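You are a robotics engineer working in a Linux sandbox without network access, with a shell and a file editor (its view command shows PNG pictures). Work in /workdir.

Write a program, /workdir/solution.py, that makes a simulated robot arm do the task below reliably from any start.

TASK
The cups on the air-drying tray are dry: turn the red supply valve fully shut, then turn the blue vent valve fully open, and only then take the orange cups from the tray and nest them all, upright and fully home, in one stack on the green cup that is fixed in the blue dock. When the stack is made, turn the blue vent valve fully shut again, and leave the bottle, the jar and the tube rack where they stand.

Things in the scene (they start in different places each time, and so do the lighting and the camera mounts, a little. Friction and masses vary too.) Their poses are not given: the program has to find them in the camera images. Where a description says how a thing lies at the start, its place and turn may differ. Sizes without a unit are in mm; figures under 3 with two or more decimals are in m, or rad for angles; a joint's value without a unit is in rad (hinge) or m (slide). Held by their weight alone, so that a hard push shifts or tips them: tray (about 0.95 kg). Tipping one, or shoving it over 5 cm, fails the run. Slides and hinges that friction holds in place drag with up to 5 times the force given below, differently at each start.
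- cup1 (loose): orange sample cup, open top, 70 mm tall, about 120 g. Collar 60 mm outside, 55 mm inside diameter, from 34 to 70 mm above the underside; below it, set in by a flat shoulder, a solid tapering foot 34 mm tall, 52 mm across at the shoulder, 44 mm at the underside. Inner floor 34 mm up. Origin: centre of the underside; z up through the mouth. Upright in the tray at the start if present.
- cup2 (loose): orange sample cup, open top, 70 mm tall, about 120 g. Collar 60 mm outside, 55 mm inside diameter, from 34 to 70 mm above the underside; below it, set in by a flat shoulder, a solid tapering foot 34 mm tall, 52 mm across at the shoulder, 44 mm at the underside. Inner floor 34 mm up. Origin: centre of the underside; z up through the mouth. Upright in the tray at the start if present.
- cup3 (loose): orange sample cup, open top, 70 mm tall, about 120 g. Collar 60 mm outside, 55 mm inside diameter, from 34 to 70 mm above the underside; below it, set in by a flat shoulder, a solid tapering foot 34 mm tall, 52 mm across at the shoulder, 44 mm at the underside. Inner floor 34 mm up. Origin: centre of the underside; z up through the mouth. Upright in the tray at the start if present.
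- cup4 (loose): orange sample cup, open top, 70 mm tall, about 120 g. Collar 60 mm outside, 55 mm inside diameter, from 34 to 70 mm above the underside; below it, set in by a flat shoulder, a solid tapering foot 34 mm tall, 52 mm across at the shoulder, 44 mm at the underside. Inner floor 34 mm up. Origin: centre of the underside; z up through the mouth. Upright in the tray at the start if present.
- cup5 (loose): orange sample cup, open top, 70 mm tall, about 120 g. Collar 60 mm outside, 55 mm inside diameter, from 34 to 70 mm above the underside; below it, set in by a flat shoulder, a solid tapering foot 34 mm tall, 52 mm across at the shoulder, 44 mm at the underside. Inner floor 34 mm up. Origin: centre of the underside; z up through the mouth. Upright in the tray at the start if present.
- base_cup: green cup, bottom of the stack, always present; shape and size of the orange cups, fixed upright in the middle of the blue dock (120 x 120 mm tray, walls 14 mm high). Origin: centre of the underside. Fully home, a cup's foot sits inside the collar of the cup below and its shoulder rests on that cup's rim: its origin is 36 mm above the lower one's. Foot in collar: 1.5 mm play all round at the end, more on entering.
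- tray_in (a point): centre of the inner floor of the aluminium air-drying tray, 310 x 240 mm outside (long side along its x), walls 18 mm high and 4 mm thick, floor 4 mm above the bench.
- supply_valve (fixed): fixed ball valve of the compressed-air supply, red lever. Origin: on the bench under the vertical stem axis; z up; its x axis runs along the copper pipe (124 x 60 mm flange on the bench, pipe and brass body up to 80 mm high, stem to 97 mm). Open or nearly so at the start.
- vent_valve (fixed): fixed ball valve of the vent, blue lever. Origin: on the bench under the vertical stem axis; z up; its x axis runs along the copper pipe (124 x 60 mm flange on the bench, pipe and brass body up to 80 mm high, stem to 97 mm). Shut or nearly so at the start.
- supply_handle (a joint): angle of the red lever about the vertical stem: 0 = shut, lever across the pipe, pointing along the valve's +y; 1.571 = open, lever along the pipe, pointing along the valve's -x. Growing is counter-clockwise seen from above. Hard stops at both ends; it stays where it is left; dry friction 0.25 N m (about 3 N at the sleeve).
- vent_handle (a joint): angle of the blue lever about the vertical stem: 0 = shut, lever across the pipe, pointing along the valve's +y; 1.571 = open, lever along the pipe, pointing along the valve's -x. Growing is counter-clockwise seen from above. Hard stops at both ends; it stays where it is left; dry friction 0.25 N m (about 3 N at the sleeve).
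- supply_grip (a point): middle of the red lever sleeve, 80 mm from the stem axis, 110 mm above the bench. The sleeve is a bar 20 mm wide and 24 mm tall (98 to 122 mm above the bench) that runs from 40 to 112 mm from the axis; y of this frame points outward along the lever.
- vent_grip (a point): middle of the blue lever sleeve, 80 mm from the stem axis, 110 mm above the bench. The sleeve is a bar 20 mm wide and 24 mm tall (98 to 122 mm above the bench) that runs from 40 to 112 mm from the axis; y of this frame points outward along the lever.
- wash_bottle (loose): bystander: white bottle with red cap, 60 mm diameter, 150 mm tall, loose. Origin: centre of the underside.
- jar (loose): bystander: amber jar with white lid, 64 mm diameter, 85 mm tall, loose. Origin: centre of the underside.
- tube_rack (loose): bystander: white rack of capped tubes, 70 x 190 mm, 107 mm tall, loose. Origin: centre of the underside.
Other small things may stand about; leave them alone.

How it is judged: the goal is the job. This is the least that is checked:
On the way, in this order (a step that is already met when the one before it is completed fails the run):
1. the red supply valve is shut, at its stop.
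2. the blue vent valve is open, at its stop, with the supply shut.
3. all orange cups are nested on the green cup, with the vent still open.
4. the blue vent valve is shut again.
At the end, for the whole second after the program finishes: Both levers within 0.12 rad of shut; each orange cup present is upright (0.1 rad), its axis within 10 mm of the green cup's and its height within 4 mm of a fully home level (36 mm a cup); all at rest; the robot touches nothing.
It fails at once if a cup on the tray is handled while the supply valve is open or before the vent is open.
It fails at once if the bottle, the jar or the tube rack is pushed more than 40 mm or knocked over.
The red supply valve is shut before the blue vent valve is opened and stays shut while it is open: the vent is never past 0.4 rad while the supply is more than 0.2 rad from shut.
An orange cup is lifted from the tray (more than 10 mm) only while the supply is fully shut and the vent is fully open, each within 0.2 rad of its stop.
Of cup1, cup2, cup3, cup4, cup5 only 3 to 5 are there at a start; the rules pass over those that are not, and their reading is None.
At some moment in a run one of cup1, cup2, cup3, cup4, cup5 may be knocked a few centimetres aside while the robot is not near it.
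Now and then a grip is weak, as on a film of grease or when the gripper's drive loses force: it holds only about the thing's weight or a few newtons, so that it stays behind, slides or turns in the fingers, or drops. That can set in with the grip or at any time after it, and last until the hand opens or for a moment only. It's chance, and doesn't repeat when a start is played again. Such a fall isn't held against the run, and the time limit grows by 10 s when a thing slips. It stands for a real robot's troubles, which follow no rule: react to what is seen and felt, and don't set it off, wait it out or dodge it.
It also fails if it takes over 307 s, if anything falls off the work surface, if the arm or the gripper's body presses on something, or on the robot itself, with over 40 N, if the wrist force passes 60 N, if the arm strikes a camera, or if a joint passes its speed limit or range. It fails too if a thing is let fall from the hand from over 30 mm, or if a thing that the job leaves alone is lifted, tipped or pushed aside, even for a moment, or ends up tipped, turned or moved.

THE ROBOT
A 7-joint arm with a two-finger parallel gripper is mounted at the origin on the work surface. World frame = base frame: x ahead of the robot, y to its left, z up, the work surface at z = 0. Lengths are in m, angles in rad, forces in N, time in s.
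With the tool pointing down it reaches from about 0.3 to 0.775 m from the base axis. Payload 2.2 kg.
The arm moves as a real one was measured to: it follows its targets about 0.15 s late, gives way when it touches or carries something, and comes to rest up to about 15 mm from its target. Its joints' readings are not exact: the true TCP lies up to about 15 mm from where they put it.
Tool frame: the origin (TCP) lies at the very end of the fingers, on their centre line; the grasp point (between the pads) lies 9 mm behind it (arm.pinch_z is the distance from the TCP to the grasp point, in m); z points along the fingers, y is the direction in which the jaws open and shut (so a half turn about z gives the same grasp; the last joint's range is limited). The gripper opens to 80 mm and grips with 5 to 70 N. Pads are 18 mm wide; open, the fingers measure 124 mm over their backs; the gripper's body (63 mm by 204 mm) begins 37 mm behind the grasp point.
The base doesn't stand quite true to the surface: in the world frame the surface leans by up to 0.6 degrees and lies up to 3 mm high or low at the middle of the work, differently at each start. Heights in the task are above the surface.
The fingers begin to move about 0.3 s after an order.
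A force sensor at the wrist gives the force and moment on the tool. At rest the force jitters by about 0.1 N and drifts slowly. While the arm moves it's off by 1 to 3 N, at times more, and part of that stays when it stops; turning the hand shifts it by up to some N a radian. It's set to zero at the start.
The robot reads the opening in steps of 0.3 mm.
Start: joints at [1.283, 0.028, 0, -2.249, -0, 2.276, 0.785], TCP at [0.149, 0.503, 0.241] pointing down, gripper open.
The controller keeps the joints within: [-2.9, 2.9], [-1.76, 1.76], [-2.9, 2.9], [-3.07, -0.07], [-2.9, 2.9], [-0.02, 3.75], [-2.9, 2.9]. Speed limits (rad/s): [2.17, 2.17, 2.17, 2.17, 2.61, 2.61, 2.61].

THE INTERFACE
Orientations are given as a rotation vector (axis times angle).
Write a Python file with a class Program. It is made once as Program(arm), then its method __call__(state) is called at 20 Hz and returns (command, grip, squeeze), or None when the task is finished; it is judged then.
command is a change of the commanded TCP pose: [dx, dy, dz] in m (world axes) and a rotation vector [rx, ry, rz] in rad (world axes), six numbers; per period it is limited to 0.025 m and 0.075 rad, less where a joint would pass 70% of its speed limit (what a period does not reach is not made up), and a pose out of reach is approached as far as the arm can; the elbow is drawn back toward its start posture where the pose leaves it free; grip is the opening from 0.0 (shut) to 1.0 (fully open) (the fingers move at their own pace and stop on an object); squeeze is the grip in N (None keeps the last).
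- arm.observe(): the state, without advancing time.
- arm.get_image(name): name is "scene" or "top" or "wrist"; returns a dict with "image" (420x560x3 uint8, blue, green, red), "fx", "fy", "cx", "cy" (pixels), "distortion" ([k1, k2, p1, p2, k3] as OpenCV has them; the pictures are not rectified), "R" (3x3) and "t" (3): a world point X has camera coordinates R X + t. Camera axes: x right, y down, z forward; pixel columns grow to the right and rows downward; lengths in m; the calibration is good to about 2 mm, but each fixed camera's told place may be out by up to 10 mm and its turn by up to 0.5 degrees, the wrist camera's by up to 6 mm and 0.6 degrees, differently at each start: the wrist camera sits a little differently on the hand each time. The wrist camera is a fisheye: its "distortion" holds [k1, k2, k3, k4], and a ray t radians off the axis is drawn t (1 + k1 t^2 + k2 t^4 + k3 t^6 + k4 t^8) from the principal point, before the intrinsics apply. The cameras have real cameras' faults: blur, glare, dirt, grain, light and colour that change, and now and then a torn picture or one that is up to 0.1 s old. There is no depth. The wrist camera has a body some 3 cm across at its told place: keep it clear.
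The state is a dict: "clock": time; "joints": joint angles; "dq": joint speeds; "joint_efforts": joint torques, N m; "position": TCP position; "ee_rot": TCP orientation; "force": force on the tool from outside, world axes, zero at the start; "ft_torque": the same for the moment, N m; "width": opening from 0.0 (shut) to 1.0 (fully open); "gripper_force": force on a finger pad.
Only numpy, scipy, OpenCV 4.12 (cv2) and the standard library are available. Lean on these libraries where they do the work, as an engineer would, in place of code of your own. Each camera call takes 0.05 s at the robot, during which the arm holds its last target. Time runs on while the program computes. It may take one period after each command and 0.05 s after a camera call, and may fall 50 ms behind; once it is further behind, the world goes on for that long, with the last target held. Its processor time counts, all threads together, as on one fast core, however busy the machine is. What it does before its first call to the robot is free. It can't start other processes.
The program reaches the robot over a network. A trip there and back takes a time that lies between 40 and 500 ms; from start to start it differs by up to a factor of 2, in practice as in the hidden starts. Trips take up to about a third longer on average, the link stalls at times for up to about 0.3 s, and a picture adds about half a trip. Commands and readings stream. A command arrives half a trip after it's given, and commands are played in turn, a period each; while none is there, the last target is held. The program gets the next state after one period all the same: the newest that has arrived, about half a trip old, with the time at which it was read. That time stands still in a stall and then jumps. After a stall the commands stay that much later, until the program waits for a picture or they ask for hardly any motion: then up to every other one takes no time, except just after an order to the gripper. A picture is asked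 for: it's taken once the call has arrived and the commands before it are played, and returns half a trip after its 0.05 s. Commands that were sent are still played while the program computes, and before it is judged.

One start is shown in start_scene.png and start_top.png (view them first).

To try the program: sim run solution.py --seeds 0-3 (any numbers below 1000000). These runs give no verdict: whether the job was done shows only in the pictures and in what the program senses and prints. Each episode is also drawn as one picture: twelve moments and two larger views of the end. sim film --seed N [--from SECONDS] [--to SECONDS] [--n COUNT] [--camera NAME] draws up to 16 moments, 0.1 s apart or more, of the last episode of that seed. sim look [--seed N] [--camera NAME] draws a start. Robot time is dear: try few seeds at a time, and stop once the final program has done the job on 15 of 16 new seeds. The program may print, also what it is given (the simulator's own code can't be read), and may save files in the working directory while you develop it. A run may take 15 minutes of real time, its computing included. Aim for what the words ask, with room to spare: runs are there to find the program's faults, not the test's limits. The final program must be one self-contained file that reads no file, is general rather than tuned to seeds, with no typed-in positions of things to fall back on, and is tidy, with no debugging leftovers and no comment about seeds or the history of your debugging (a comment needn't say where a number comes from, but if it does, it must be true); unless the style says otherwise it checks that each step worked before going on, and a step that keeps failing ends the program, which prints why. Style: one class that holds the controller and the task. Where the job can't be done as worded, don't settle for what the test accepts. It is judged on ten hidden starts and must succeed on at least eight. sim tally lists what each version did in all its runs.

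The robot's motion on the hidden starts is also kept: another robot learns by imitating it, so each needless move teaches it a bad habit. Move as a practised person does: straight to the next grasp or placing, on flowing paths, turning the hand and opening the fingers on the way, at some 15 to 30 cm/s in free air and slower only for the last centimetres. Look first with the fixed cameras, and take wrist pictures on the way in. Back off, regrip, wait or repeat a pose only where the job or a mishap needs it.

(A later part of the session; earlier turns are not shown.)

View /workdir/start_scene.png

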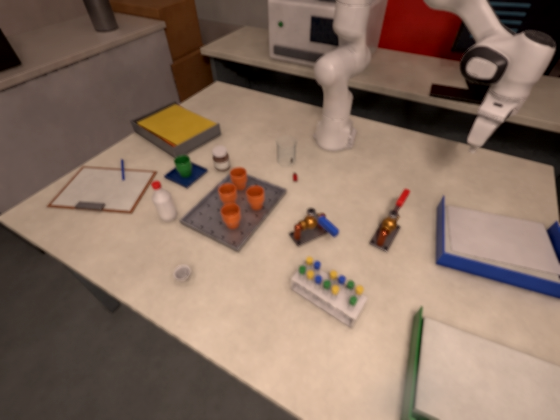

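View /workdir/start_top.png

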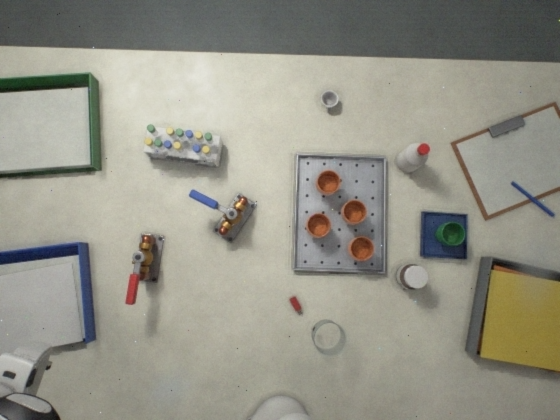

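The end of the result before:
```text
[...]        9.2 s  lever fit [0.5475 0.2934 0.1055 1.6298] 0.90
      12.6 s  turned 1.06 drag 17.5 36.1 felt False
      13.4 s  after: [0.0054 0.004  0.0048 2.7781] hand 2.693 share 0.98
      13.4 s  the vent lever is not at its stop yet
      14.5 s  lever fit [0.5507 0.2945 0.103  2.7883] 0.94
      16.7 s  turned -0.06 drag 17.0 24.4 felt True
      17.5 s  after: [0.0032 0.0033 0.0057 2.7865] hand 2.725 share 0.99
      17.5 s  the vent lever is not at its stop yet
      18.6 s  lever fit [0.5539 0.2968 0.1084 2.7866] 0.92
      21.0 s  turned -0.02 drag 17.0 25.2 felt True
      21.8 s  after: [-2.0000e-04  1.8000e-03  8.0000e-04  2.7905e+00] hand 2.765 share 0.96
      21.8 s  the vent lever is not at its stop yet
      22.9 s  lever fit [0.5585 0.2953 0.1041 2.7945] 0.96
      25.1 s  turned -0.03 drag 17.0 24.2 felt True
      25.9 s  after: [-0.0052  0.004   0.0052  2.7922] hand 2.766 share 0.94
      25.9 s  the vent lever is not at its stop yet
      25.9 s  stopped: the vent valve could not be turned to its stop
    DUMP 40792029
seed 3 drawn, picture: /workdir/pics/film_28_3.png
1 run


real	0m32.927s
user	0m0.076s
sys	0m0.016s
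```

```bash
cd /workdir; cat > lg.py <<'E'
import pickle,sys,numpy as np
from scipy.spatial.transform import Rotation as Rot
np.set_printoptions(precision=1,suppress=True,linewidth=220,sign=' ')
log,views=pickle.load(open('runs/s%s.pk'%sys.argv[1],'rb')); a,b=map(float,sys.argv[2:4]); n=int(sys.argv[4]) if len(sys.argv)>4 else 1
for st,g,p,bias,gap in log[::n]:
    if a<=st['clock']<=b:
        R=Rot.from_rotvec(st['ee_rot']); x=R.apply([1,0,0]); y=np.arctan2(x[1],x[0])
        print('%.2f'%st['clock'],st['position']*1e3,'ref-pos',(p[:3]-st['position'])*1e3,'yaw %.2f %.2f'%(p[3],(p[3]-y+np.pi)%(2*np.pi)-np.pi),'tilt',np.degrees(R.apply([0,0,1])[:2]),'b',bias[:3]*1e3,'F',st['force'],'Ft',R.inv().apply(st['force'])[:2],'Mz %.2f w %.1f/%.0f gf %.1f'%(st['ft_torque'][2],st['width']*80,gap*1e3,st['gripper_force']))
E
cat > vw.py <<'E'
import pickle,sys,numpy as np,cv2
log,views=pickle.load(open('runs/s%s.pk'%sys.argv[1],'rb')); a,b=map(float,sys.argv[2:4]); cam=sys.argv[4] if len(sys.argv)>4 else 'wrist'
I=[]
for n,c,v,i in views:
    if a<=c<=b and (n==cam or cam=='all'):
        o=v['image'].copy(); cv2.putText(o,'%.1f'%c,(5,25),0,.8,(0,0,255),2); I.append(o)
I=I[:16]; k=4 if len(I)>9 else 3
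while len(I)%k: I.append(I[0]*0)
cv2.imwrite('m.png',np.vstack([np.hstack(I[i:i+k]) for i in range(0,len(I),k)]))
E
python3 lg.py 3 2.6 13.5 2; python3 vw.py 3 0 18
```

View /workdir/m.png

```text
2.62 [ 335.5  292.3  213.7] ref-pos [ 43.6 -52.5  -5.6] yaw 2.65 0.34 tilt [-1.5 -0.8] b [-0.1 -0.   1.2] F [ 1.3  0.1 -1.8] Ft [-0.8  1. ] Mz -0.01 w 60.1/60 gf 0.0
2.73 [ 350.7  273.4  212.4] ref-pos [ 42.5 -49.7  -7.2] yaw 2.74 0.33 tilt [-1.5 -0.6] b [-0.1 -0.   1.2] F [ 0.7  0.3 -0.3] Ft [-0.3  0.7] Mz -0.00 w 60.1/60 gf 0.0
2.83 [ 365.3  254.4  211.8] ref-pos [ 35.6 -39.4 -13.2] yaw 2.78 0.28 tilt [-1.5 -0.4] b [-0.2 -0.   1.2] F [-0.1  0.7  0.3] Ft [ 0.5  0.5] Mz 0.02 w 60.1/60 gf 0.0
2.92 [ 379.1  235.2  211.1] ref-pos [ 23.1 -21.9 -22.6] yaw 2.79 0.19 tilt [-1.4 -0. ] b [-0.2  0.   1.1] F [-0.1 -0.3 -0.4] Ft [-0.1 -0.3] Mz 0.00 w 60.1/60 gf 0.0
3.02 [ 390.7  218.3  208.6] ref-pos [ 11.5  -4.9 -31.1] yaw 2.79 0.11 tilt [-1.3  0.1] b [-0.1  0.1  1.1] F [ 0.4 -1.8  0.4] Ft [-1.1 -1.5] Mz 0.02 w 60.1/60 gf 0.0
3.12 [ 397.5  209.   203.3] ref-pos [  4.7   4.4 -35.9] yaw 2.79 0.05 tilt [-1.1 -0.1] b [-0.   0.2  1.1] F [-0.3 -0.9  0.1] Ft [-0.1 -1. ] Mz 0.01 w 60.1/60 gf 0.0
3.42 [ 397.5  212.1  171.3] ref-pos [  5.8   2.2 -13.1] yaw 2.81 0.02 tilt [-0.9 -1.1] b [ 0.4  0.3  1.2] F [-0.4  0.6 -0.8] Ft [ 0.6  0.5] Mz 0.00 w 60.1/46 gf 0.0
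3.52 [ 398.4  212.   165.7] ref-pos [  6.6   3.6 -14.8] yaw 2.83 0.05 tilt [-0.8 -1.3] b [ 0.9  0.5  1.3] F [-0.3  0.2 -0.9] Ft [ 0.3  0.1] Mz -0.01 w 60.1/46 gf 0.0
3.62 [ 399.3  211.8  164.9] ref-pos [  7.    4.9 -22.7] yaw 2.85 0.06 tilt [-0.8 -1.2] b [ 1.3  0.7  1.3] F [-0.2 -0.1  0. ] Ft [ 0.2 -0.2] Mz -0.01 w 60.1/46 gf 0.0
3.72 [ 400.4  212.6  162.8] ref-pos [  6.    4.1 -29.8] yaw 2.86 0.05 tilt [-0.7 -0.8] b [ 1.7  1.   1.3] F [-0.1 -0.3  0.7] Ft [-0.  -0.3] Mz 0.01 w 60.1/46 gf 0.0
3.82 [ 401.4  213.8  156.6] ref-pos [  4.9   3.  -33.6] yaw 2.86 0.03 tilt [-0.6 -0.5] b [ 2.2  1.2  1.2] F [ 0.7  0.2  0.6] Ft [-0.6  0.4] Mz -0.01 w 56.6/46 gf 0.0
3.92 [ 402.2  214.7  147.2] ref-pos [  4.1   2.  -33.8] yaw 2.86 0.01 tilt [-0.6 -0.5] b [ 2.7  1.5  1.2] F [ 0.4  0.5  0.6] Ft [-0.2  0.6] Mz 0.01 w 48.3/46 gf 0.0
4.02 [ 402.8  215.2  136.5] ref-pos [  3.6   1.5 -29.1] yaw 2.86 0.01 tilt [-0.6 -0.5] b [ 3.3  1.7  1.2] F [ 0.4 -0.6  0. ] Ft [-0.5 -0.5] Mz -0.00 w 46.4/0 gf 0.0
4.12 [ 403.2  215.6  125.6] ref-pos [  3.2   1.2 -20.4] yaw 2.86 0.00 tilt [-0.6 -0.5] b [ 3.8  1.9  1.1] F [ 0.2 -0.3 -0.2] Ft [-0.3 -0.2] Mz 0.00 w 46.1/0 gf 0.0
4.22 [ 403.6  215.7  115.7] ref-pos [  2.8   1.  -10.4] yaw 2.86 0.00 tilt [-0.5 -0.5] b [ 4.4  2.1  1.1] F [ 0.8 -0.  -0.5] Ft [-0.7  0.2] Mz 0.02 w 46.1/0 gf 0.0
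4.32 [ 404.   215.7  108.3] ref-pos [ 2.3  1.1 -3.1] yaw 2.86 -0.00 tilt [-0.4 -0.5] b [ 4.9  2.3  1. ] F [-0.  -0.2 -0.8] Ft [-0.  -0.2] Mz 0.01 w 46.1/0 gf 0.0
4.42 [ 404.8  215.9  105.1] ref-pos [ 1.5  0.9  0.1] yaw 2.86 -0.00 tilt [-0.3 -0.4] b [ 5.2  2.6  1. ] F [-0.3  0.  -0.7] Ft [ 0.3 -0.1] Mz -0.01 w 43.2/0 gf 0.0
4.52 [ 406.1  216.4  105.4] ref-pos [ 0.3  0.3 -0.1] yaw 2.86 -0.00 tilt [-0.1 -0.3] b [ 5.4  2.7  1. ] F [-0.3  0.2 -0.4] Ft [ 0.4  0.1] Mz 0.00 w 34.3/0 gf 0.0
4.62 [ 407.2  216.9  105.9] ref-pos [-0.8 -0.1 -0.7] yaw 2.86 -0.00 tilt [-0.  -0.1] b [ 5.3  2.6  0.9] F [-0.2 -0.  -0.1] Ft [ 0.2 -0.1] Mz -0.02 w 24.5/0 gf 0.0
4.72 [ 407.6  218.   106. ] ref-pos [-1.2 -1.3 -0.8] yaw 2.86 -0.00 tilt [ 0.1  0. ] b [ 5.   2.4  0.7] F [-2.8 -0.3  0.9] Ft [ 2.6 -1. ] Mz 0.01 w 19.7/0 gf 24.9
4.82 [ 407.5  218.   106. ] ref-pos [-0.3  1.2 -0.7] yaw 2.82 -0.03 tilt [ 0.   0.1] b [ 5.   2.4  0.7] F [-3.5 -1.   4.9] Ft [ 3.1 -1.9] Mz 0.05 w 19.7/0 gf 24.9
4.92 [ 407.5  218.   106. ] ref-pos [ 1.9  6.9 -0.7] yaw 2.78 -0.07 tilt [-0.   0.2] b [ 5.   2.4  0.7] F [-3.5 -1.2  5.4] Ft [ 3.  -2.1] Mz 0.08 w 19.7/0 gf 24.9
5.02 [ 407.5  218.   106. ] ref-pos [ 5.1 15.1 -0.8] yaw 2.76 -0.10 tilt [-0.   0.2] b [ 5.   2.4  0.7] F [-3.2 -1.6  5.3] Ft [ 2.7 -2.4] Mz 0.12 w 19.7/0 gf 24.9
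5.12 [ 407.6  218.4  106.1] ref-pos [ 8.4 22.9 -0.9] yaw 2.75 -0.10 tilt [-0.   0.3] b [ 5.   2.4  0.7] F [-2.2 -3.6  1.7] Ft [ 1.  -4.1] Mz 0.24 w 19.7/0 gf 25.0
5.22 [ 408.3  220.5  106.2] ref-pos [12.  28.5 -1. ] yaw 2.72 -0.11 tilt [ 0.   0.3] b [ 5.   2.4  0.7] F [-4.1 -7.5  2.1] Ft [ 1.6 -8.4] Mz -0.02 w 19.7/0 gf 24.9
5.32 [ 409.3  223.8  106.3] ref-pos [16.8 32.  -1.1] yaw 2.63 -0.16 tilt [ 0.1  0.4] b [ 5.   2.4  0.7] F [ -6.2 -12.5   3.7] Ft [  1.6 -13.8] Mz -0.46 w 19.7/0 gf 25.1
5.42 [ 410.5  227.1  106.5] ref-pos [22.5 34.7 -1.2] yaw 2.53 -0.23 tilt [ 0.2  0.4] b [ 5.   2.4  0.7] F [ -8.9 -14.1   4.2] Ft [  3.1 -16.3] Mz -0.64 w 19.7/0 gf 25.4
5.52 [ 412.5  231.7  106.6] ref-pos [27.9 35.6 -1.4] yaw 2.44 -0.28 tilt [ 0.1  0.4] b [ 5.   2.4  0.7] F [-11.2 -14.2   3.1] Ft [  4.4 -17.6] Mz -0.68 w 20.0/0 gf 25.8
5.62 [ 415.8  237.8  106.8] ref-pos [32.9 33.6 -1.5] yaw 2.33 -0.32 tilt [-0.1  0.4] b [ 5.   2.4  0.7] F [-13.  -13.    3.6] Ft [  5.3 -17.6] Mz -0.73 w 20.4/0 gf 26.2
5.72 [ 420.4  244.7  106.9] ref-pos [37.7 28.9 -1.7] yaw 2.16 -0.39 tilt [-0.3  0.4] b [ 5.   2.4  0.7] F [-15.2 -11.1   4.8] Ft [  6.6 -17.6] Mz -0.77 w 20.7/0 gf 26.7
5.82 [ 426.1  251.6  107.1] ref-pos [41.5 23.1 -1.9] yaw 1.99 -0.47 tilt [-0.4  0.5] b [ 5.   2.4  0.7] F [-15.1 -11.3   3.6] Ft [  4.7 -18.3] Mz -0.76 w 21.0/0 gf 27.2
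5.92 [ 433.   257.8  107.3] ref-pos [43.8 17.4 -2.1] yaw 1.84 -0.51 tilt [-0.5  0.7] b [ 5.   2.4  0.7] F [-17.7  -8.8   4.3] Ft [  6.3 -18.8] Mz -0.76 w 21.3/0 gf 27.4
6.02 [ 441.   263.2  107.5] ref-pos [44.8 11.8 -2.3] yaw 1.70 -0.51 tilt [-0.5  0.9] b [ 5.   2.4  0.7] F [-16.8  -6.9   3. ] Ft [  4.6 -17.5] Mz -0.65 w 21.3/0 gf 26.7
6.12 [ 450.3  267.9  107.7] ref-pos [43.8  6.  -2.5] yaw 1.56 -0.51 tilt [-0.4  1.2] b [ 5.   2.4  0.7] F [-15.5  -5.    3.7] Ft [  3.2 -16. ] Mz -0.58 w 21.0/0 gf 26.3
6.22 [ 460.3  271.3  108. ] ref-pos [40.   1.2 -2.7] yaw 1.42 -0.51 tilt [-0.2  1.3] b [ 5.   2.4  0.7] F [-16.5  -2.4   3.7] Ft [  3.7 -16.3] Mz -0.53 w 21.0/0 gf 26.1
6.32 [ 470.3  273.2  108.2] ref-pos [34.  -1.9 -3. ] yaw 1.31 -0.48 tilt [-0.1  1.5] b [ 5.   2.4  0.7] F [-15.3  -0.7   3.2] Ft [  2.8 -15.1] Mz -0.46 w 21.0/0 gf 25.8
6.42 [ 480.2  273.8  108.4] ref-pos [27.5 -3.6 -3.2] yaw 1.26 -0.40 tilt [ 0.2  1.6] b [ 5.   2.4  0.7] F [-12.    0.4   2.9] Ft [  1.5 -11.9] Mz -0.32 w 21.0/0 gf 25.0
6.52 [ 489.5  273.2  108.5] ref-pos [21.6 -4.2 -3.3] yaw 1.21 -0.31 tilt [ 0.5  1.7] b [ 5.   2.4  0.7] F [-10.9  -0.5   3.5] Ft [ -0.9 -10.8] Mz -0.19 w 21.0/0 gf 24.3
6.62 [ 496.8  271.9  108.7] ref-pos [17.6 -4.2 -3.4] yaw 1.17 -0.26 tilt [ 0.8  1.6] b [ 5.   2.4  0.7] F [-11.6   0.6   7.3] Ft [ -0.9 -11.5] Mz -0.07 w 20.7/0 gf 23.8
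6.72 [ 496.7  271.2  108.6] ref-pos [21.1 -4.9 -3.3] yaw 1.15 -0.21 tilt [ 0.3  1.5] b [ 5.   2.4  0.7] F [-15.8  -1.7   6.9] Ft [ -4.8 -15.1] Mz 0.22 w 20.0/0 gf 24.6
6.82 [ 496.7  270.7  108.5] ref-pos [15.1 -2.4 -3.3] yaw 1.24 -0.07 tilt [ 0.1  1.4] b [ 5.   2.4  0.7] F [-16.8  -1.5   5.2] Ft [ -5.5 -15.9] Mz 0.73 w 20.0/46 gf 25.4
6.92 [ 496.7  270.3  108.5] ref-pos [ 7.7  0.6 -3.3] yaw 1.36 0.07 tilt [-0.1  1.3] b [ 5.   2.4  0.7] F [-18.5  -1.7   6.2] Ft [ -6.8 -17.3] Mz 0.84 w 20.4/46 gf 26.1
7.02 [ 496.5  270.3  108.5] ref-pos [ 3.6  2.  -3.2] yaw 1.40 0.12 tilt [-0.3  1.3] b [ 5.   2.4  0.7] F [-17.1  -3.7   6.8] Ft [ -8.4 -15.4] Mz 0.82 w 20.7/46 gf 26.2
7.12 [ 496.3  270.5  108.3] ref-pos [ 3.8  1.9 -3.1] yaw 1.40 0.09 tilt [-0.3  1.1] b [ 5.   2.4  0.7] F [-13.6  -4.5   9.2] Ft [ -7.7 -12. ] Mz 0.06 w 20.0/46 gf 24.5
7.22 [ 496.8  271.8  108.3] ref-pos [ 3.4  0.5 -3.1] yaw 1.40 0.03 tilt [-0.2  1.1] b [ 5.   2.4  0.7] F [-0.2 -0.1 -0.5] Ft [-0.1 -0.2] Mz 0.02 w 22.9/46 gf 0.0
7.32 [ 498.8  273.7  108. ] ref-pos [ 1.4 -1.4 -2.8] yaw 1.40 -0.01 tilt [ 0.1  1.2] b [ 5.   2.4  0.7] F [-0.3  0.1 -0.2] Ft [ 0.  -0.3] Mz 0.02 w 31.5/46 gf 0.0
7.42 [ 499.8  273.9  107.3] ref-pos [ 0.4 -1.5 -0. ] yaw 1.40 -0.02 tilt [ 0.2  1.2] b [ 5.   2.2  0.6] F [-0.1  0.1 -0.5] Ft [ 0.  -0.1] Mz 0.01 w 41.3/60 gf 0.0
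7.84 [ 500.2  273.9  106.7] ref-pos [-0.1 -1.5 10.5] yaw 1.40 -0.03 tilt [ 0.2  1.2] b [ 5.   1.9  0.4] F [-0.1 -0.1 -0.2] Ft [-0.1 -0.1] Mz -0.01 w 46.1/60 gf 0.0
7.94 [ 500.3  273.9  106.8] ref-pos [-0.2 -1.6 27.6] yaw 1.40 -0.03 tilt [ 0.2  1.1] b [ 5.   1.6  0.4] F [-0.3 -0.1 -0.3] Ft [-0.2 -0.3] Mz -0.00 w 46.1/60 gf 0.0
8.04 [ 501.8  274.3  107.9] ref-pos [  1.1   4.7  41.8] yaw 1.41 -0.02 tilt [ 0.4  1.1] b [ 4.8  1.4  0.4] F [-0.6 -0.3 -0.7] Ft [-0.4 -0.5] Mz 0.01 w 46.1/60 gf 0.0
8.14 [ 506.2  276.1  113.5] ref-pos [  3.1  18.5  47.6] yaw 1.43 -0.01 tilt [ 1.1  1.2] b [ 4.4  1.3  0.4] F [-0.4 -0.3 -1.4] Ft [-0.4 -0.4] Mz 0.01 w 46.4/60 gf 0.0
8.24 [ 510.8  279.   126.9] ref-pos [  7.7  37.9  44. ] yaw 1.46 0.02 tilt [ 1.8  1.4] b [ 4.1  1.2  0.4] F [-0.4 -0.6 -1.1] Ft [-0.7 -0.3] Mz -0.01 w 53.7/60 gf 0.0
8.34 [ 513.4  285.8  145.8] ref-pos [ 14.2  53.4  34.9] yaw 1.50 0.05 tilt [ 2.   1.6] b [ 3.9  1.2  0.4] F [-0.2 -2.1  0.3] Ft [-2.1  0.1] Mz -0.02 w 59.2/60 gf 0.0
8.44 [ 515.9  300.8  164. ] ref-pos [ 20.8  60.7  26.5] yaw 1.53 0.06 tilt [ 2.  2.] b [ 3.8  1.2  0.4] F [-0.1 -1.5  1. ] Ft [-1.5  0.1] Mz -0.02 w 59.8/60 gf 0.0
8.54 [ 519.4  321.7  178.7] ref-pos [ 24.5  57.1  18.4] yaw 1.56 0.06 tilt [ 2.   2.3] b [ 3.8  1.2  0.4] F [-0.  -0.5  0. ] Ft [-0.5  0. ] Mz 0.00 w 60.1/60 gf 0.0
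8.64 [ 525.4  343.8  190. ] ref-pos [ 22.   43.5   5.2] yaw 1.57 0.04 tilt [ 1.9  2.5] b [ 3.8  1.1  0.3] F [-0.8  0.5  0.2] Ft [ 0.5 -0.8] Mz 0.00 w 60.1/60 gf 0.0
8.74 [ 533.7  364.9  198.4] ref-pos [ 14.   23.3 -12.7] yaw 1.57 0.02 tilt [ 1.8  2.5] b [ 3.9  1.1  0.1] F [-0.1  0.6  0. ] Ft [ 0.6 -0.1] Mz 0.01 w 60.1/60 gf 0.0
8.84 [ 541.4  381.6  202.1] ref-pos [  6.3   6.5 -27.4] yaw 1.57 -0.00 tilt [ 1.7  2.3] b [ 4.   1.1 -0.1] F [-0.3  1.6  1. ] Ft [ 1.6 -0.3] Mz 0.01 w 60.1/60 gf 0.0
8.94 [ 546.5  389.8  197.5] ref-pos [  1.2  -1.7 -32.8] yaw 1.57 -0.01 tilt [ 1.4  1.9] b [ 4.1  1.  -0.1] F [ 0.8  0.9  1. ] Ft [ 0.9  0.9] Mz 0.02 w 60.1/60 gf 0.0
9.27 [ 546.5  387.9  161. ] ref-pos [ 0.3 -2.5 -4.4] yaw 1.58 -0.01 tilt [-0.5 -0. ] b [ 4.3  1.1  0.1] F [-0.4 -0.  -1.5] Ft [-0.  -0.4] Mz 0.01 w 60.1/46 gf 0.0
9.37 [ 547.8  388.9  161. ] ref-pos [ -2.9  -9.1 -10.5] yaw 1.60 0.02 tilt [-0.4 -0. ] b [ 4.3  1.   0.2] F [-0.6 -0.1 -0.4] Ft [-0.1 -0.6] Mz 0.01 w 60.1/46 gf 0.0
9.47 [ 548.8  389.3  162.2] ref-pos [ -5.6 -14.6 -18.8] yaw 1.62 0.04 tilt [-0.2  0.1] b [ 4.2  0.9  0.3] F [-0.4 -0.1  0.3] Ft [-0.1 -0.4] Mz 0.01 w 60.1/46 gf 0.0
9.57 [ 548.8  386.8  158.6] ref-pos [ -6.  -13.5 -22.5] yaw 1.63 0.04 tilt [-0.4 -0.3] b [ 3.9  0.9  0.3] F [ 0.2  0.1  1.1] Ft [ 0.1  0.2] Mz 0.00 w 60.1/46 gf 0.0
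9.68 [ 547.7  381.3  151. ] ref-pos [ -4.9  -8.  -20.2] yaw 1.63 0.03 tilt [-0.7 -0.8] b [ 3.6  0.8  0.2] F [-0.3 -0.5  0.4] Ft [-0.5 -0.3] Mz -0.01 w 57.2/46 gf 0.0
9.78 [ 546.6  375.8  142.4] ref-pos [ -3.9  -2.5 -15.9] yaw 1.63 0.02 tilt [-0.9 -0.9] b [ 3.1  0.7  0.3] F [-0.1 -0.3 -0.1] Ft [-0.2 -0.2] Mz -0.00 w 49.0/46 gf 0.0
9.88 [ 545.6  373.4  135.2] ref-pos [ -2.8  -0.1 -15.6] yaw 1.63 0.02 tilt [-0.9 -0.8] b [ 2.6  0.7  0.3] F [ 0.  -0.7 -0.5] Ft [-0.7 -0. ] Mz -0.01 w 46.4/46 gf 0.0
9.97 [ 544.6  373.8  130.1] ref-pos [ -1.9  -0.5 -19.7] yaw 1.63 0.01 tilt [-0.8 -0.8] b [ 2.2  0.6  0.3] F [-0.  -0.3 -0.7] Ft [-0.3 -0. ] Mz 0.00 w 46.1/46 gf 0.0
10.07 [ 543.8  374.7  126.1] ref-pos [ -1.   -1.5 -21.2] yaw 1.63 0.01 tilt [-0.6 -0.7] b [ 2.   0.4  0.3] F [ 0.3  0.6 -0. ] Ft [ 0.6  0.3] Mz 0.01 w 46.1/0 gf 0.0
10.18 [ 542.9  374.7  120.2] ref-pos [ -0.1  -1.5 -16.7] yaw 1.63 0.01 tilt [-0.5 -0.5] b [ 1.9  0.1  0.3] F [-0.5  0.1  0.4] Ft [ 0.1 -0.5] Mz 0.02 w 46.1/0 gf 0.0
10.28 [ 542.2  374.   111.6] ref-pos [ 0.6 -0.8 -8.1] yaw 1.63 0.01 tilt [-0.4 -0.5] b [ 2.  -0.1  0.2] F [ 0.2 -0.5 -0.2] Ft [-0.5  0.2] Mz -0.01 w 46.1/0 gf 0.0
10.38 [ 542.3  373.6  104.3] ref-pos [ 0.4 -0.3 -0.8] yaw 1.63 0.00 tilt [-0.2 -0.4] b [ 2.1 -0.2  0.2] F [-0.4  0.3 -1.1] Ft [ 0.3 -0.4] Mz 0.01 w 46.1/0 gf 0.0
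10.47 [ 543.   373.8  101.7] ref-pos [-0.3 -0.5  1.8] yaw 1.63 0.00 tilt [-0.1 -0.2] b [ 2.1 -0.3  0.5] F [-0.4 -0.1 -0.9] Ft [-0.  -0.4] Mz -0.00 w 43.9/0 gf 0.0
10.57 [ 543.8  374.1  101.9] ref-pos [-1.1 -0.8  1.6] yaw 1.63 0.00 tilt [ 0.1 -0.1] b [ 1.9 -0.4  0.9] F [-0.2  0.  -0.5] Ft [ 0.  -0.2] Mz -0.01 w 34.3/0 gf 0.0
10.68 [ 544.2  374.2  102.1] ref-pos [-1.5 -1.   1.5] yaw 1.63 -0.00 tilt [ 0.2  0. ] b [ 1.6 -0.6  1.2] F [-0.2 -0.1 -0.2] Ft [-0.1 -0.2] Mz -0.01 w 24.5/0 gf 0.0
10.78 [ 545.   374.3  102.1] ref-pos [-2.2 -1.1  1.4] yaw 1.63 -0.00 tilt [ 0.3  0.1] b [ 1.1 -0.9  1.5] F [-1.8  0.1  0.7] Ft [ 0.3 -1.8] Mz -0.00 w 19.7/0 gf 24.9
10.88 [ 545.   374.4  102.1] ref-pos [-4.8 -1.3  1.5] yaw 1.65 0.02 tilt [ 0.3  0.1] b [ 1.1 -0.9  1.5] F [-1.1 -1.   0.8] Ft [-0.9 -1.1] Mz -0.01 w 19.7/0 gf 24.9
10.97 [ 545.   374.4  102.1] ref-pos [-11.   -2.    1.5] yaw 1.67 0.04 tilt [ 0.3  0.1] b [ 1.1 -0.9  1.5] F [-1.1 -1.   1.3] Ft [-0.9 -1.2] Mz -0.00 w 19.7/0 gf 24.9
11.07 [ 544.9  374.4  102.1] ref-pos [-19.7  -3.    1.5] yaw 1.68 0.05 tilt [ 0.3  0.1] b [ 1.1 -0.9  1.5] F [-0.6 -1.2  1.1] Ft [-1.2 -0.6] Mz -0.13 w 19.7/0 gf 24.9
11.18 [ 544.8  374.4  102. ] ref-pos [-28.2  -4.    1.5] yaw 1.69 0.04 tilt [ 0.4  0.1] b [ 1.1 -0.9  1.5] F [ 3.9  0.   0.2] Ft [-0.3  3.9] Mz -0.52 w 19.7/0 gf 25.0
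11.28 [ 544.3  374.4  101.8] ref-pos [-36.5  -5.2   1.7] yaw 1.69 0.04 tilt [ 0.7  0.2] b [ 1.1 -0.9  1.5] F [ 8.5  0.6 -0. ] Ft [-0.1  8.5] Mz -0.43 w 19.7/0 gf 25.0
11.38 [ 542.6  374.3  101.6] ref-pos [-43.4  -7.5   1.9] yaw 1.72 0.06 tilt [ 1.3  0.5] b [ 1.1 -0.9  1.5] F [14.5  1.8 -1.5] Ft [  0.4  14.6] Mz -0.02 w 19.7/0 gf 25.0
11.47 [ 540.4  374.3  101.4] ref-pos [-49.3 -11.2   2.2] yaw 1.78 0.09 tilt [ 2.   0.7] b [ 1.1 -0.9  1.5] F [18.7  2.7 -3.2] Ft [  0.5  18.8] Mz 0.32 w 19.7/0 gf 25.2
11.57 [ 537.1  374.1  101.1] ref-pos [-53.9 -16.    2.4] yaw 1.85 0.14 tilt [ 2.6  1. ] b [ 1.1 -0.9  1.5] F [21.5  3.5 -3.3] Ft [  0.6  21.6] Mz 0.47 w 20.0/0 gf 25.5
11.68 [ 531.9  373.4  100.9] ref-pos [-55.6 -22.    2.6] yaw 1.94 0.20 tilt [ 3.   1.2] b [ 1.1 -0.9  1.5] F [22.7  3.9 -3.8] Ft [-0.  22.8] Mz 0.55 w 20.7/0 gf 26.0
11.78 [ 525.   371.7  100.7] ref-pos [-53.8 -29.6   2.9] yaw 2.08 0.29 tilt [ 3.2  1.3] b [ 1.1 -0.9  1.5] F [22.7  5.2 -4.8] Ft [  0.1  23. ] Mz 0.58 w 21.3/0 gf 26.6
11.88 [ 517.5  368.9  100.4] ref-pos [-49.7 -37.4   3.1] yaw 2.25 0.39 tilt [ 3.2  1.4] b [ 1.1 -0.9  1.5] F [23.5  8.2 -5.3] Ft [  1.1  24.5] Mz 0.64 w 21.9/0 gf 27.3
11.97 [ 510.1  364.9  100.1] ref-pos [-45.  -43.6   3.4] yaw 2.41 0.45 tilt [ 3.2  1.6] b [ 1.1 -0.9  1.5] F [21.9 11.3 -6.6] Ft [  2.3  24.1] Mz 0.69 w 22.3/0 gf 27.7
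12.07 [ 502.9  359.5   99.9] ref-pos [-39.6 -47.9   3.7] yaw 2.54 0.46 tilt [ 2.9  1.9] b [ 1.1 -0.9  1.5] F [18.8 13.5 -6.2] Ft [  2.6  22.6] Mz 0.62 w 22.3/0 gf 27.0
12.18 [ 495.6  352.4   99.6] ref-pos [-32.7 -50.7   3.9] yaw 2.69 0.47 tilt [ 2.5  2.1] b [ 1.1 -0.9  1.5] F [15.3 15.9 -5.4] Ft [  3.5  21.4] Mz 0.56 w 21.9/0 gf 26.3
12.28 [ 489.1  344.2   99.4] ref-pos [-25.  -51.7   4.2] yaw 2.86 0.50 tilt [ 2.1  2.2] b [ 1.1 -0.9  1.5] F [12.2 17.4 -5.3] Ft [  3.6  20.7] Mz 0.51 w 21.9/0 gf 25.9
12.38 [ 483.8  335.4   99.2] ref-pos [-17.9 -49.7   4.4] yaw 3.03 0.53 tilt [ 1.7  2.2] b [ 1.1 -0.9  1.5] F [10.  18.6 -5.9] Ft [  3.1  20.6] Mz 0.43 w 21.9/0 gf 25.4
12.47 [ 479.8  326.    99. ] ref-pos [-12.1 -44.6   4.5] yaw 3.17 0.53 tilt [ 1.3  2.2] b [ 1.1 -0.9  1.5] F [  9.7  27.7 -11.7] Ft [  4.7  28.4] Mz 0.33 w 21.9/0 gf 24.7
12.57 [ 481.2  325.3   98.7] ref-pos [-11.9 -37.3   4.8] yaw 3.11 0.33 tilt [ 1.8  3.1] b [ 1.1 -0.9  1.5] F [ 15.5  31.8 -16.5] Ft [-3.1 34.1] Mz -0.20 w 20.4/46 gf 25.5
12.68 [ 482.3  324.5   98.6] ref-pos [-10.6 -18.6   4.9] yaw 2.90 -0.01 tilt [ 1.9  3.6] b [ 1.1 -0.9  1.5] F [ 14.5  34.4 -15.5] Ft [-6.2 35.6] Mz -0.71 w 21.6/46 gf 26.9
12.78 [ 483.4  324.2   98.5] ref-pos [-9.4  1.1  5.1] yaw 2.69 -0.33 tilt [ 1.9  4. ] b [ 1.1 -0.9  1.5] F [ 13.8  33.8 -14.6] Ft [-9.3 34. ] Mz -0.74 w 23.5/46 gf 28.7
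12.88 [ 483.3  324.8   98.6] ref-pos [-9.3  0.4  4.9] yaw 2.69 -0.32 tilt [ 2.  4.] b [ 1.1 -0.9  1.5] F [ 11.6  19.  -11.3] Ft [-8.8 19.4] Mz -0.63 w 23.2/46 gf 26.4
12.97 [ 482.8  325.8   98.6] ref-pos [-8.8 -0.6  4.9] yaw 2.69 -0.24 tilt [ 2.   3.7] b [ 1.1 -0.9  1.5] F [ 4.6  3.8 -2. ] Ft [-3.6  4.5] Mz -0.07 w 22.3/46 gf 11.8
13.07 [ 478.5  327.7   98.6] ref-pos [-4.5 -2.4  5. ] yaw 2.69 -0.16 tilt [ 1.3  2.5] b [ 1.1 -0.9  1.5] F [-0.2 -0.5  0. ] Ft [ 0.1 -0.6] Mz -0.05 w 28.9/46 gf 0.0
13.18 [ 475.2  330.    99.3] ref-pos [-1.2 -4.7  6.2] yaw 2.69 -0.12 tilt [ 1.1  1.9] b [ 0.8 -0.9  1.8] F [-0.5  0.6 -0.4] Ft [ 0.7  0.4] Mz -0.01 w 38.5/60 gf 0.0
13.47 [ 477.4  326.   100. ] ref-pos [-3.4 -0.8 15.5] yaw 2.69 -0.10 tilt [ 1.2  1.6] b [ 0.1 -1.1  2.2] F [ 0.1 -0.2 -0.2] Ft [-0.1 -0.2] Mz -0.01 w 46.1/60 gf 0.0
```

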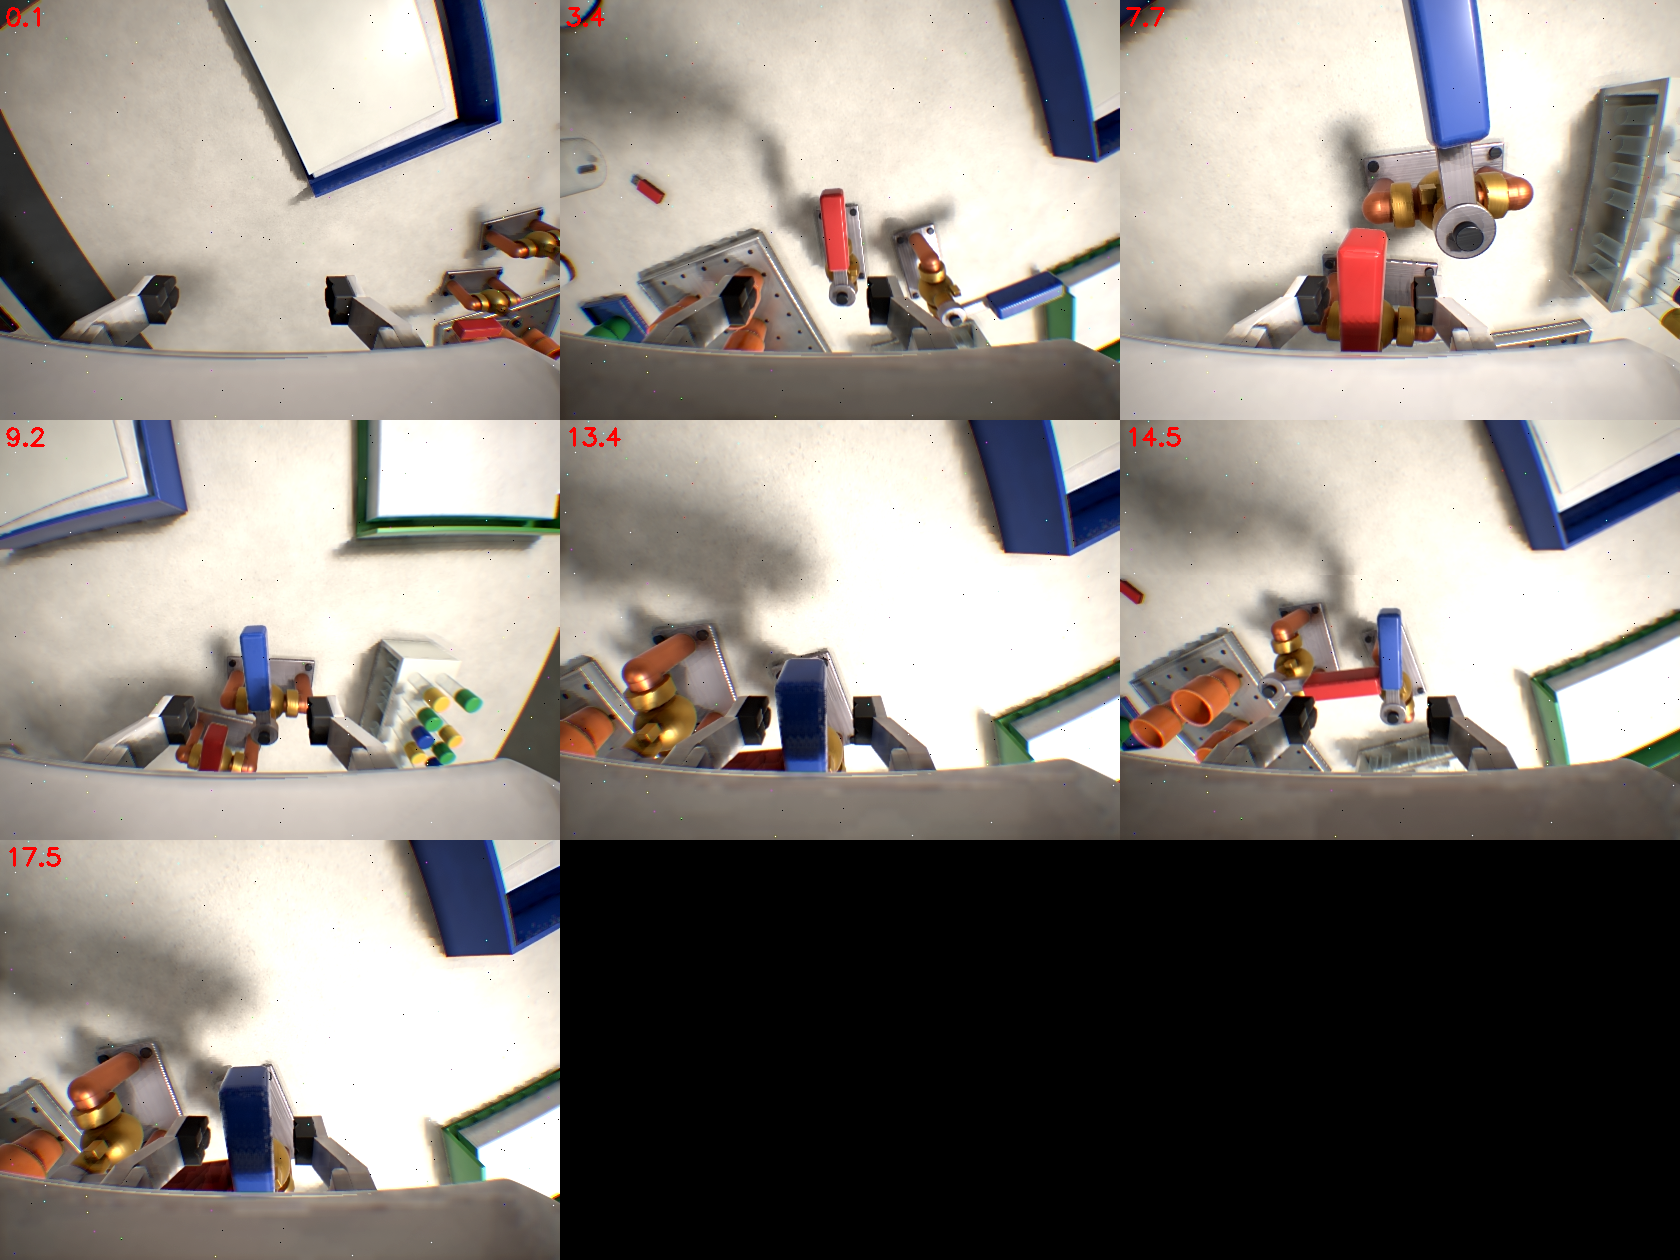

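```bash
cd /workdir; sim film --seed 3 --from 11.5 --to 14.5 --n 6 --camera scene; python3 - <<'E'
import pickle,cv2,numpy as np
log,views=pickle.load(open('runs/s3.pk','rb'))
I=[v['image'][170:370,150:400] for n,c,v,i in views if n=='wrist' and c>13]
cv2.imwrite('m.png',cv2.resize(np.vstack([np.hstack(I[:3]),np.hstack(I[3:6])]),None,fx=2.5,fy=2.5,interpolation=cv2.INTER_CUBIC))
E
ls -t pics | head -1; cp pics/$(ls -t pics | head -1) f.png
```

View /workdir/m.png

View /workdir/pics/film_28_3.png

```text
picture: /workdir/pics/part_0_3.png
part_0_3.png
```

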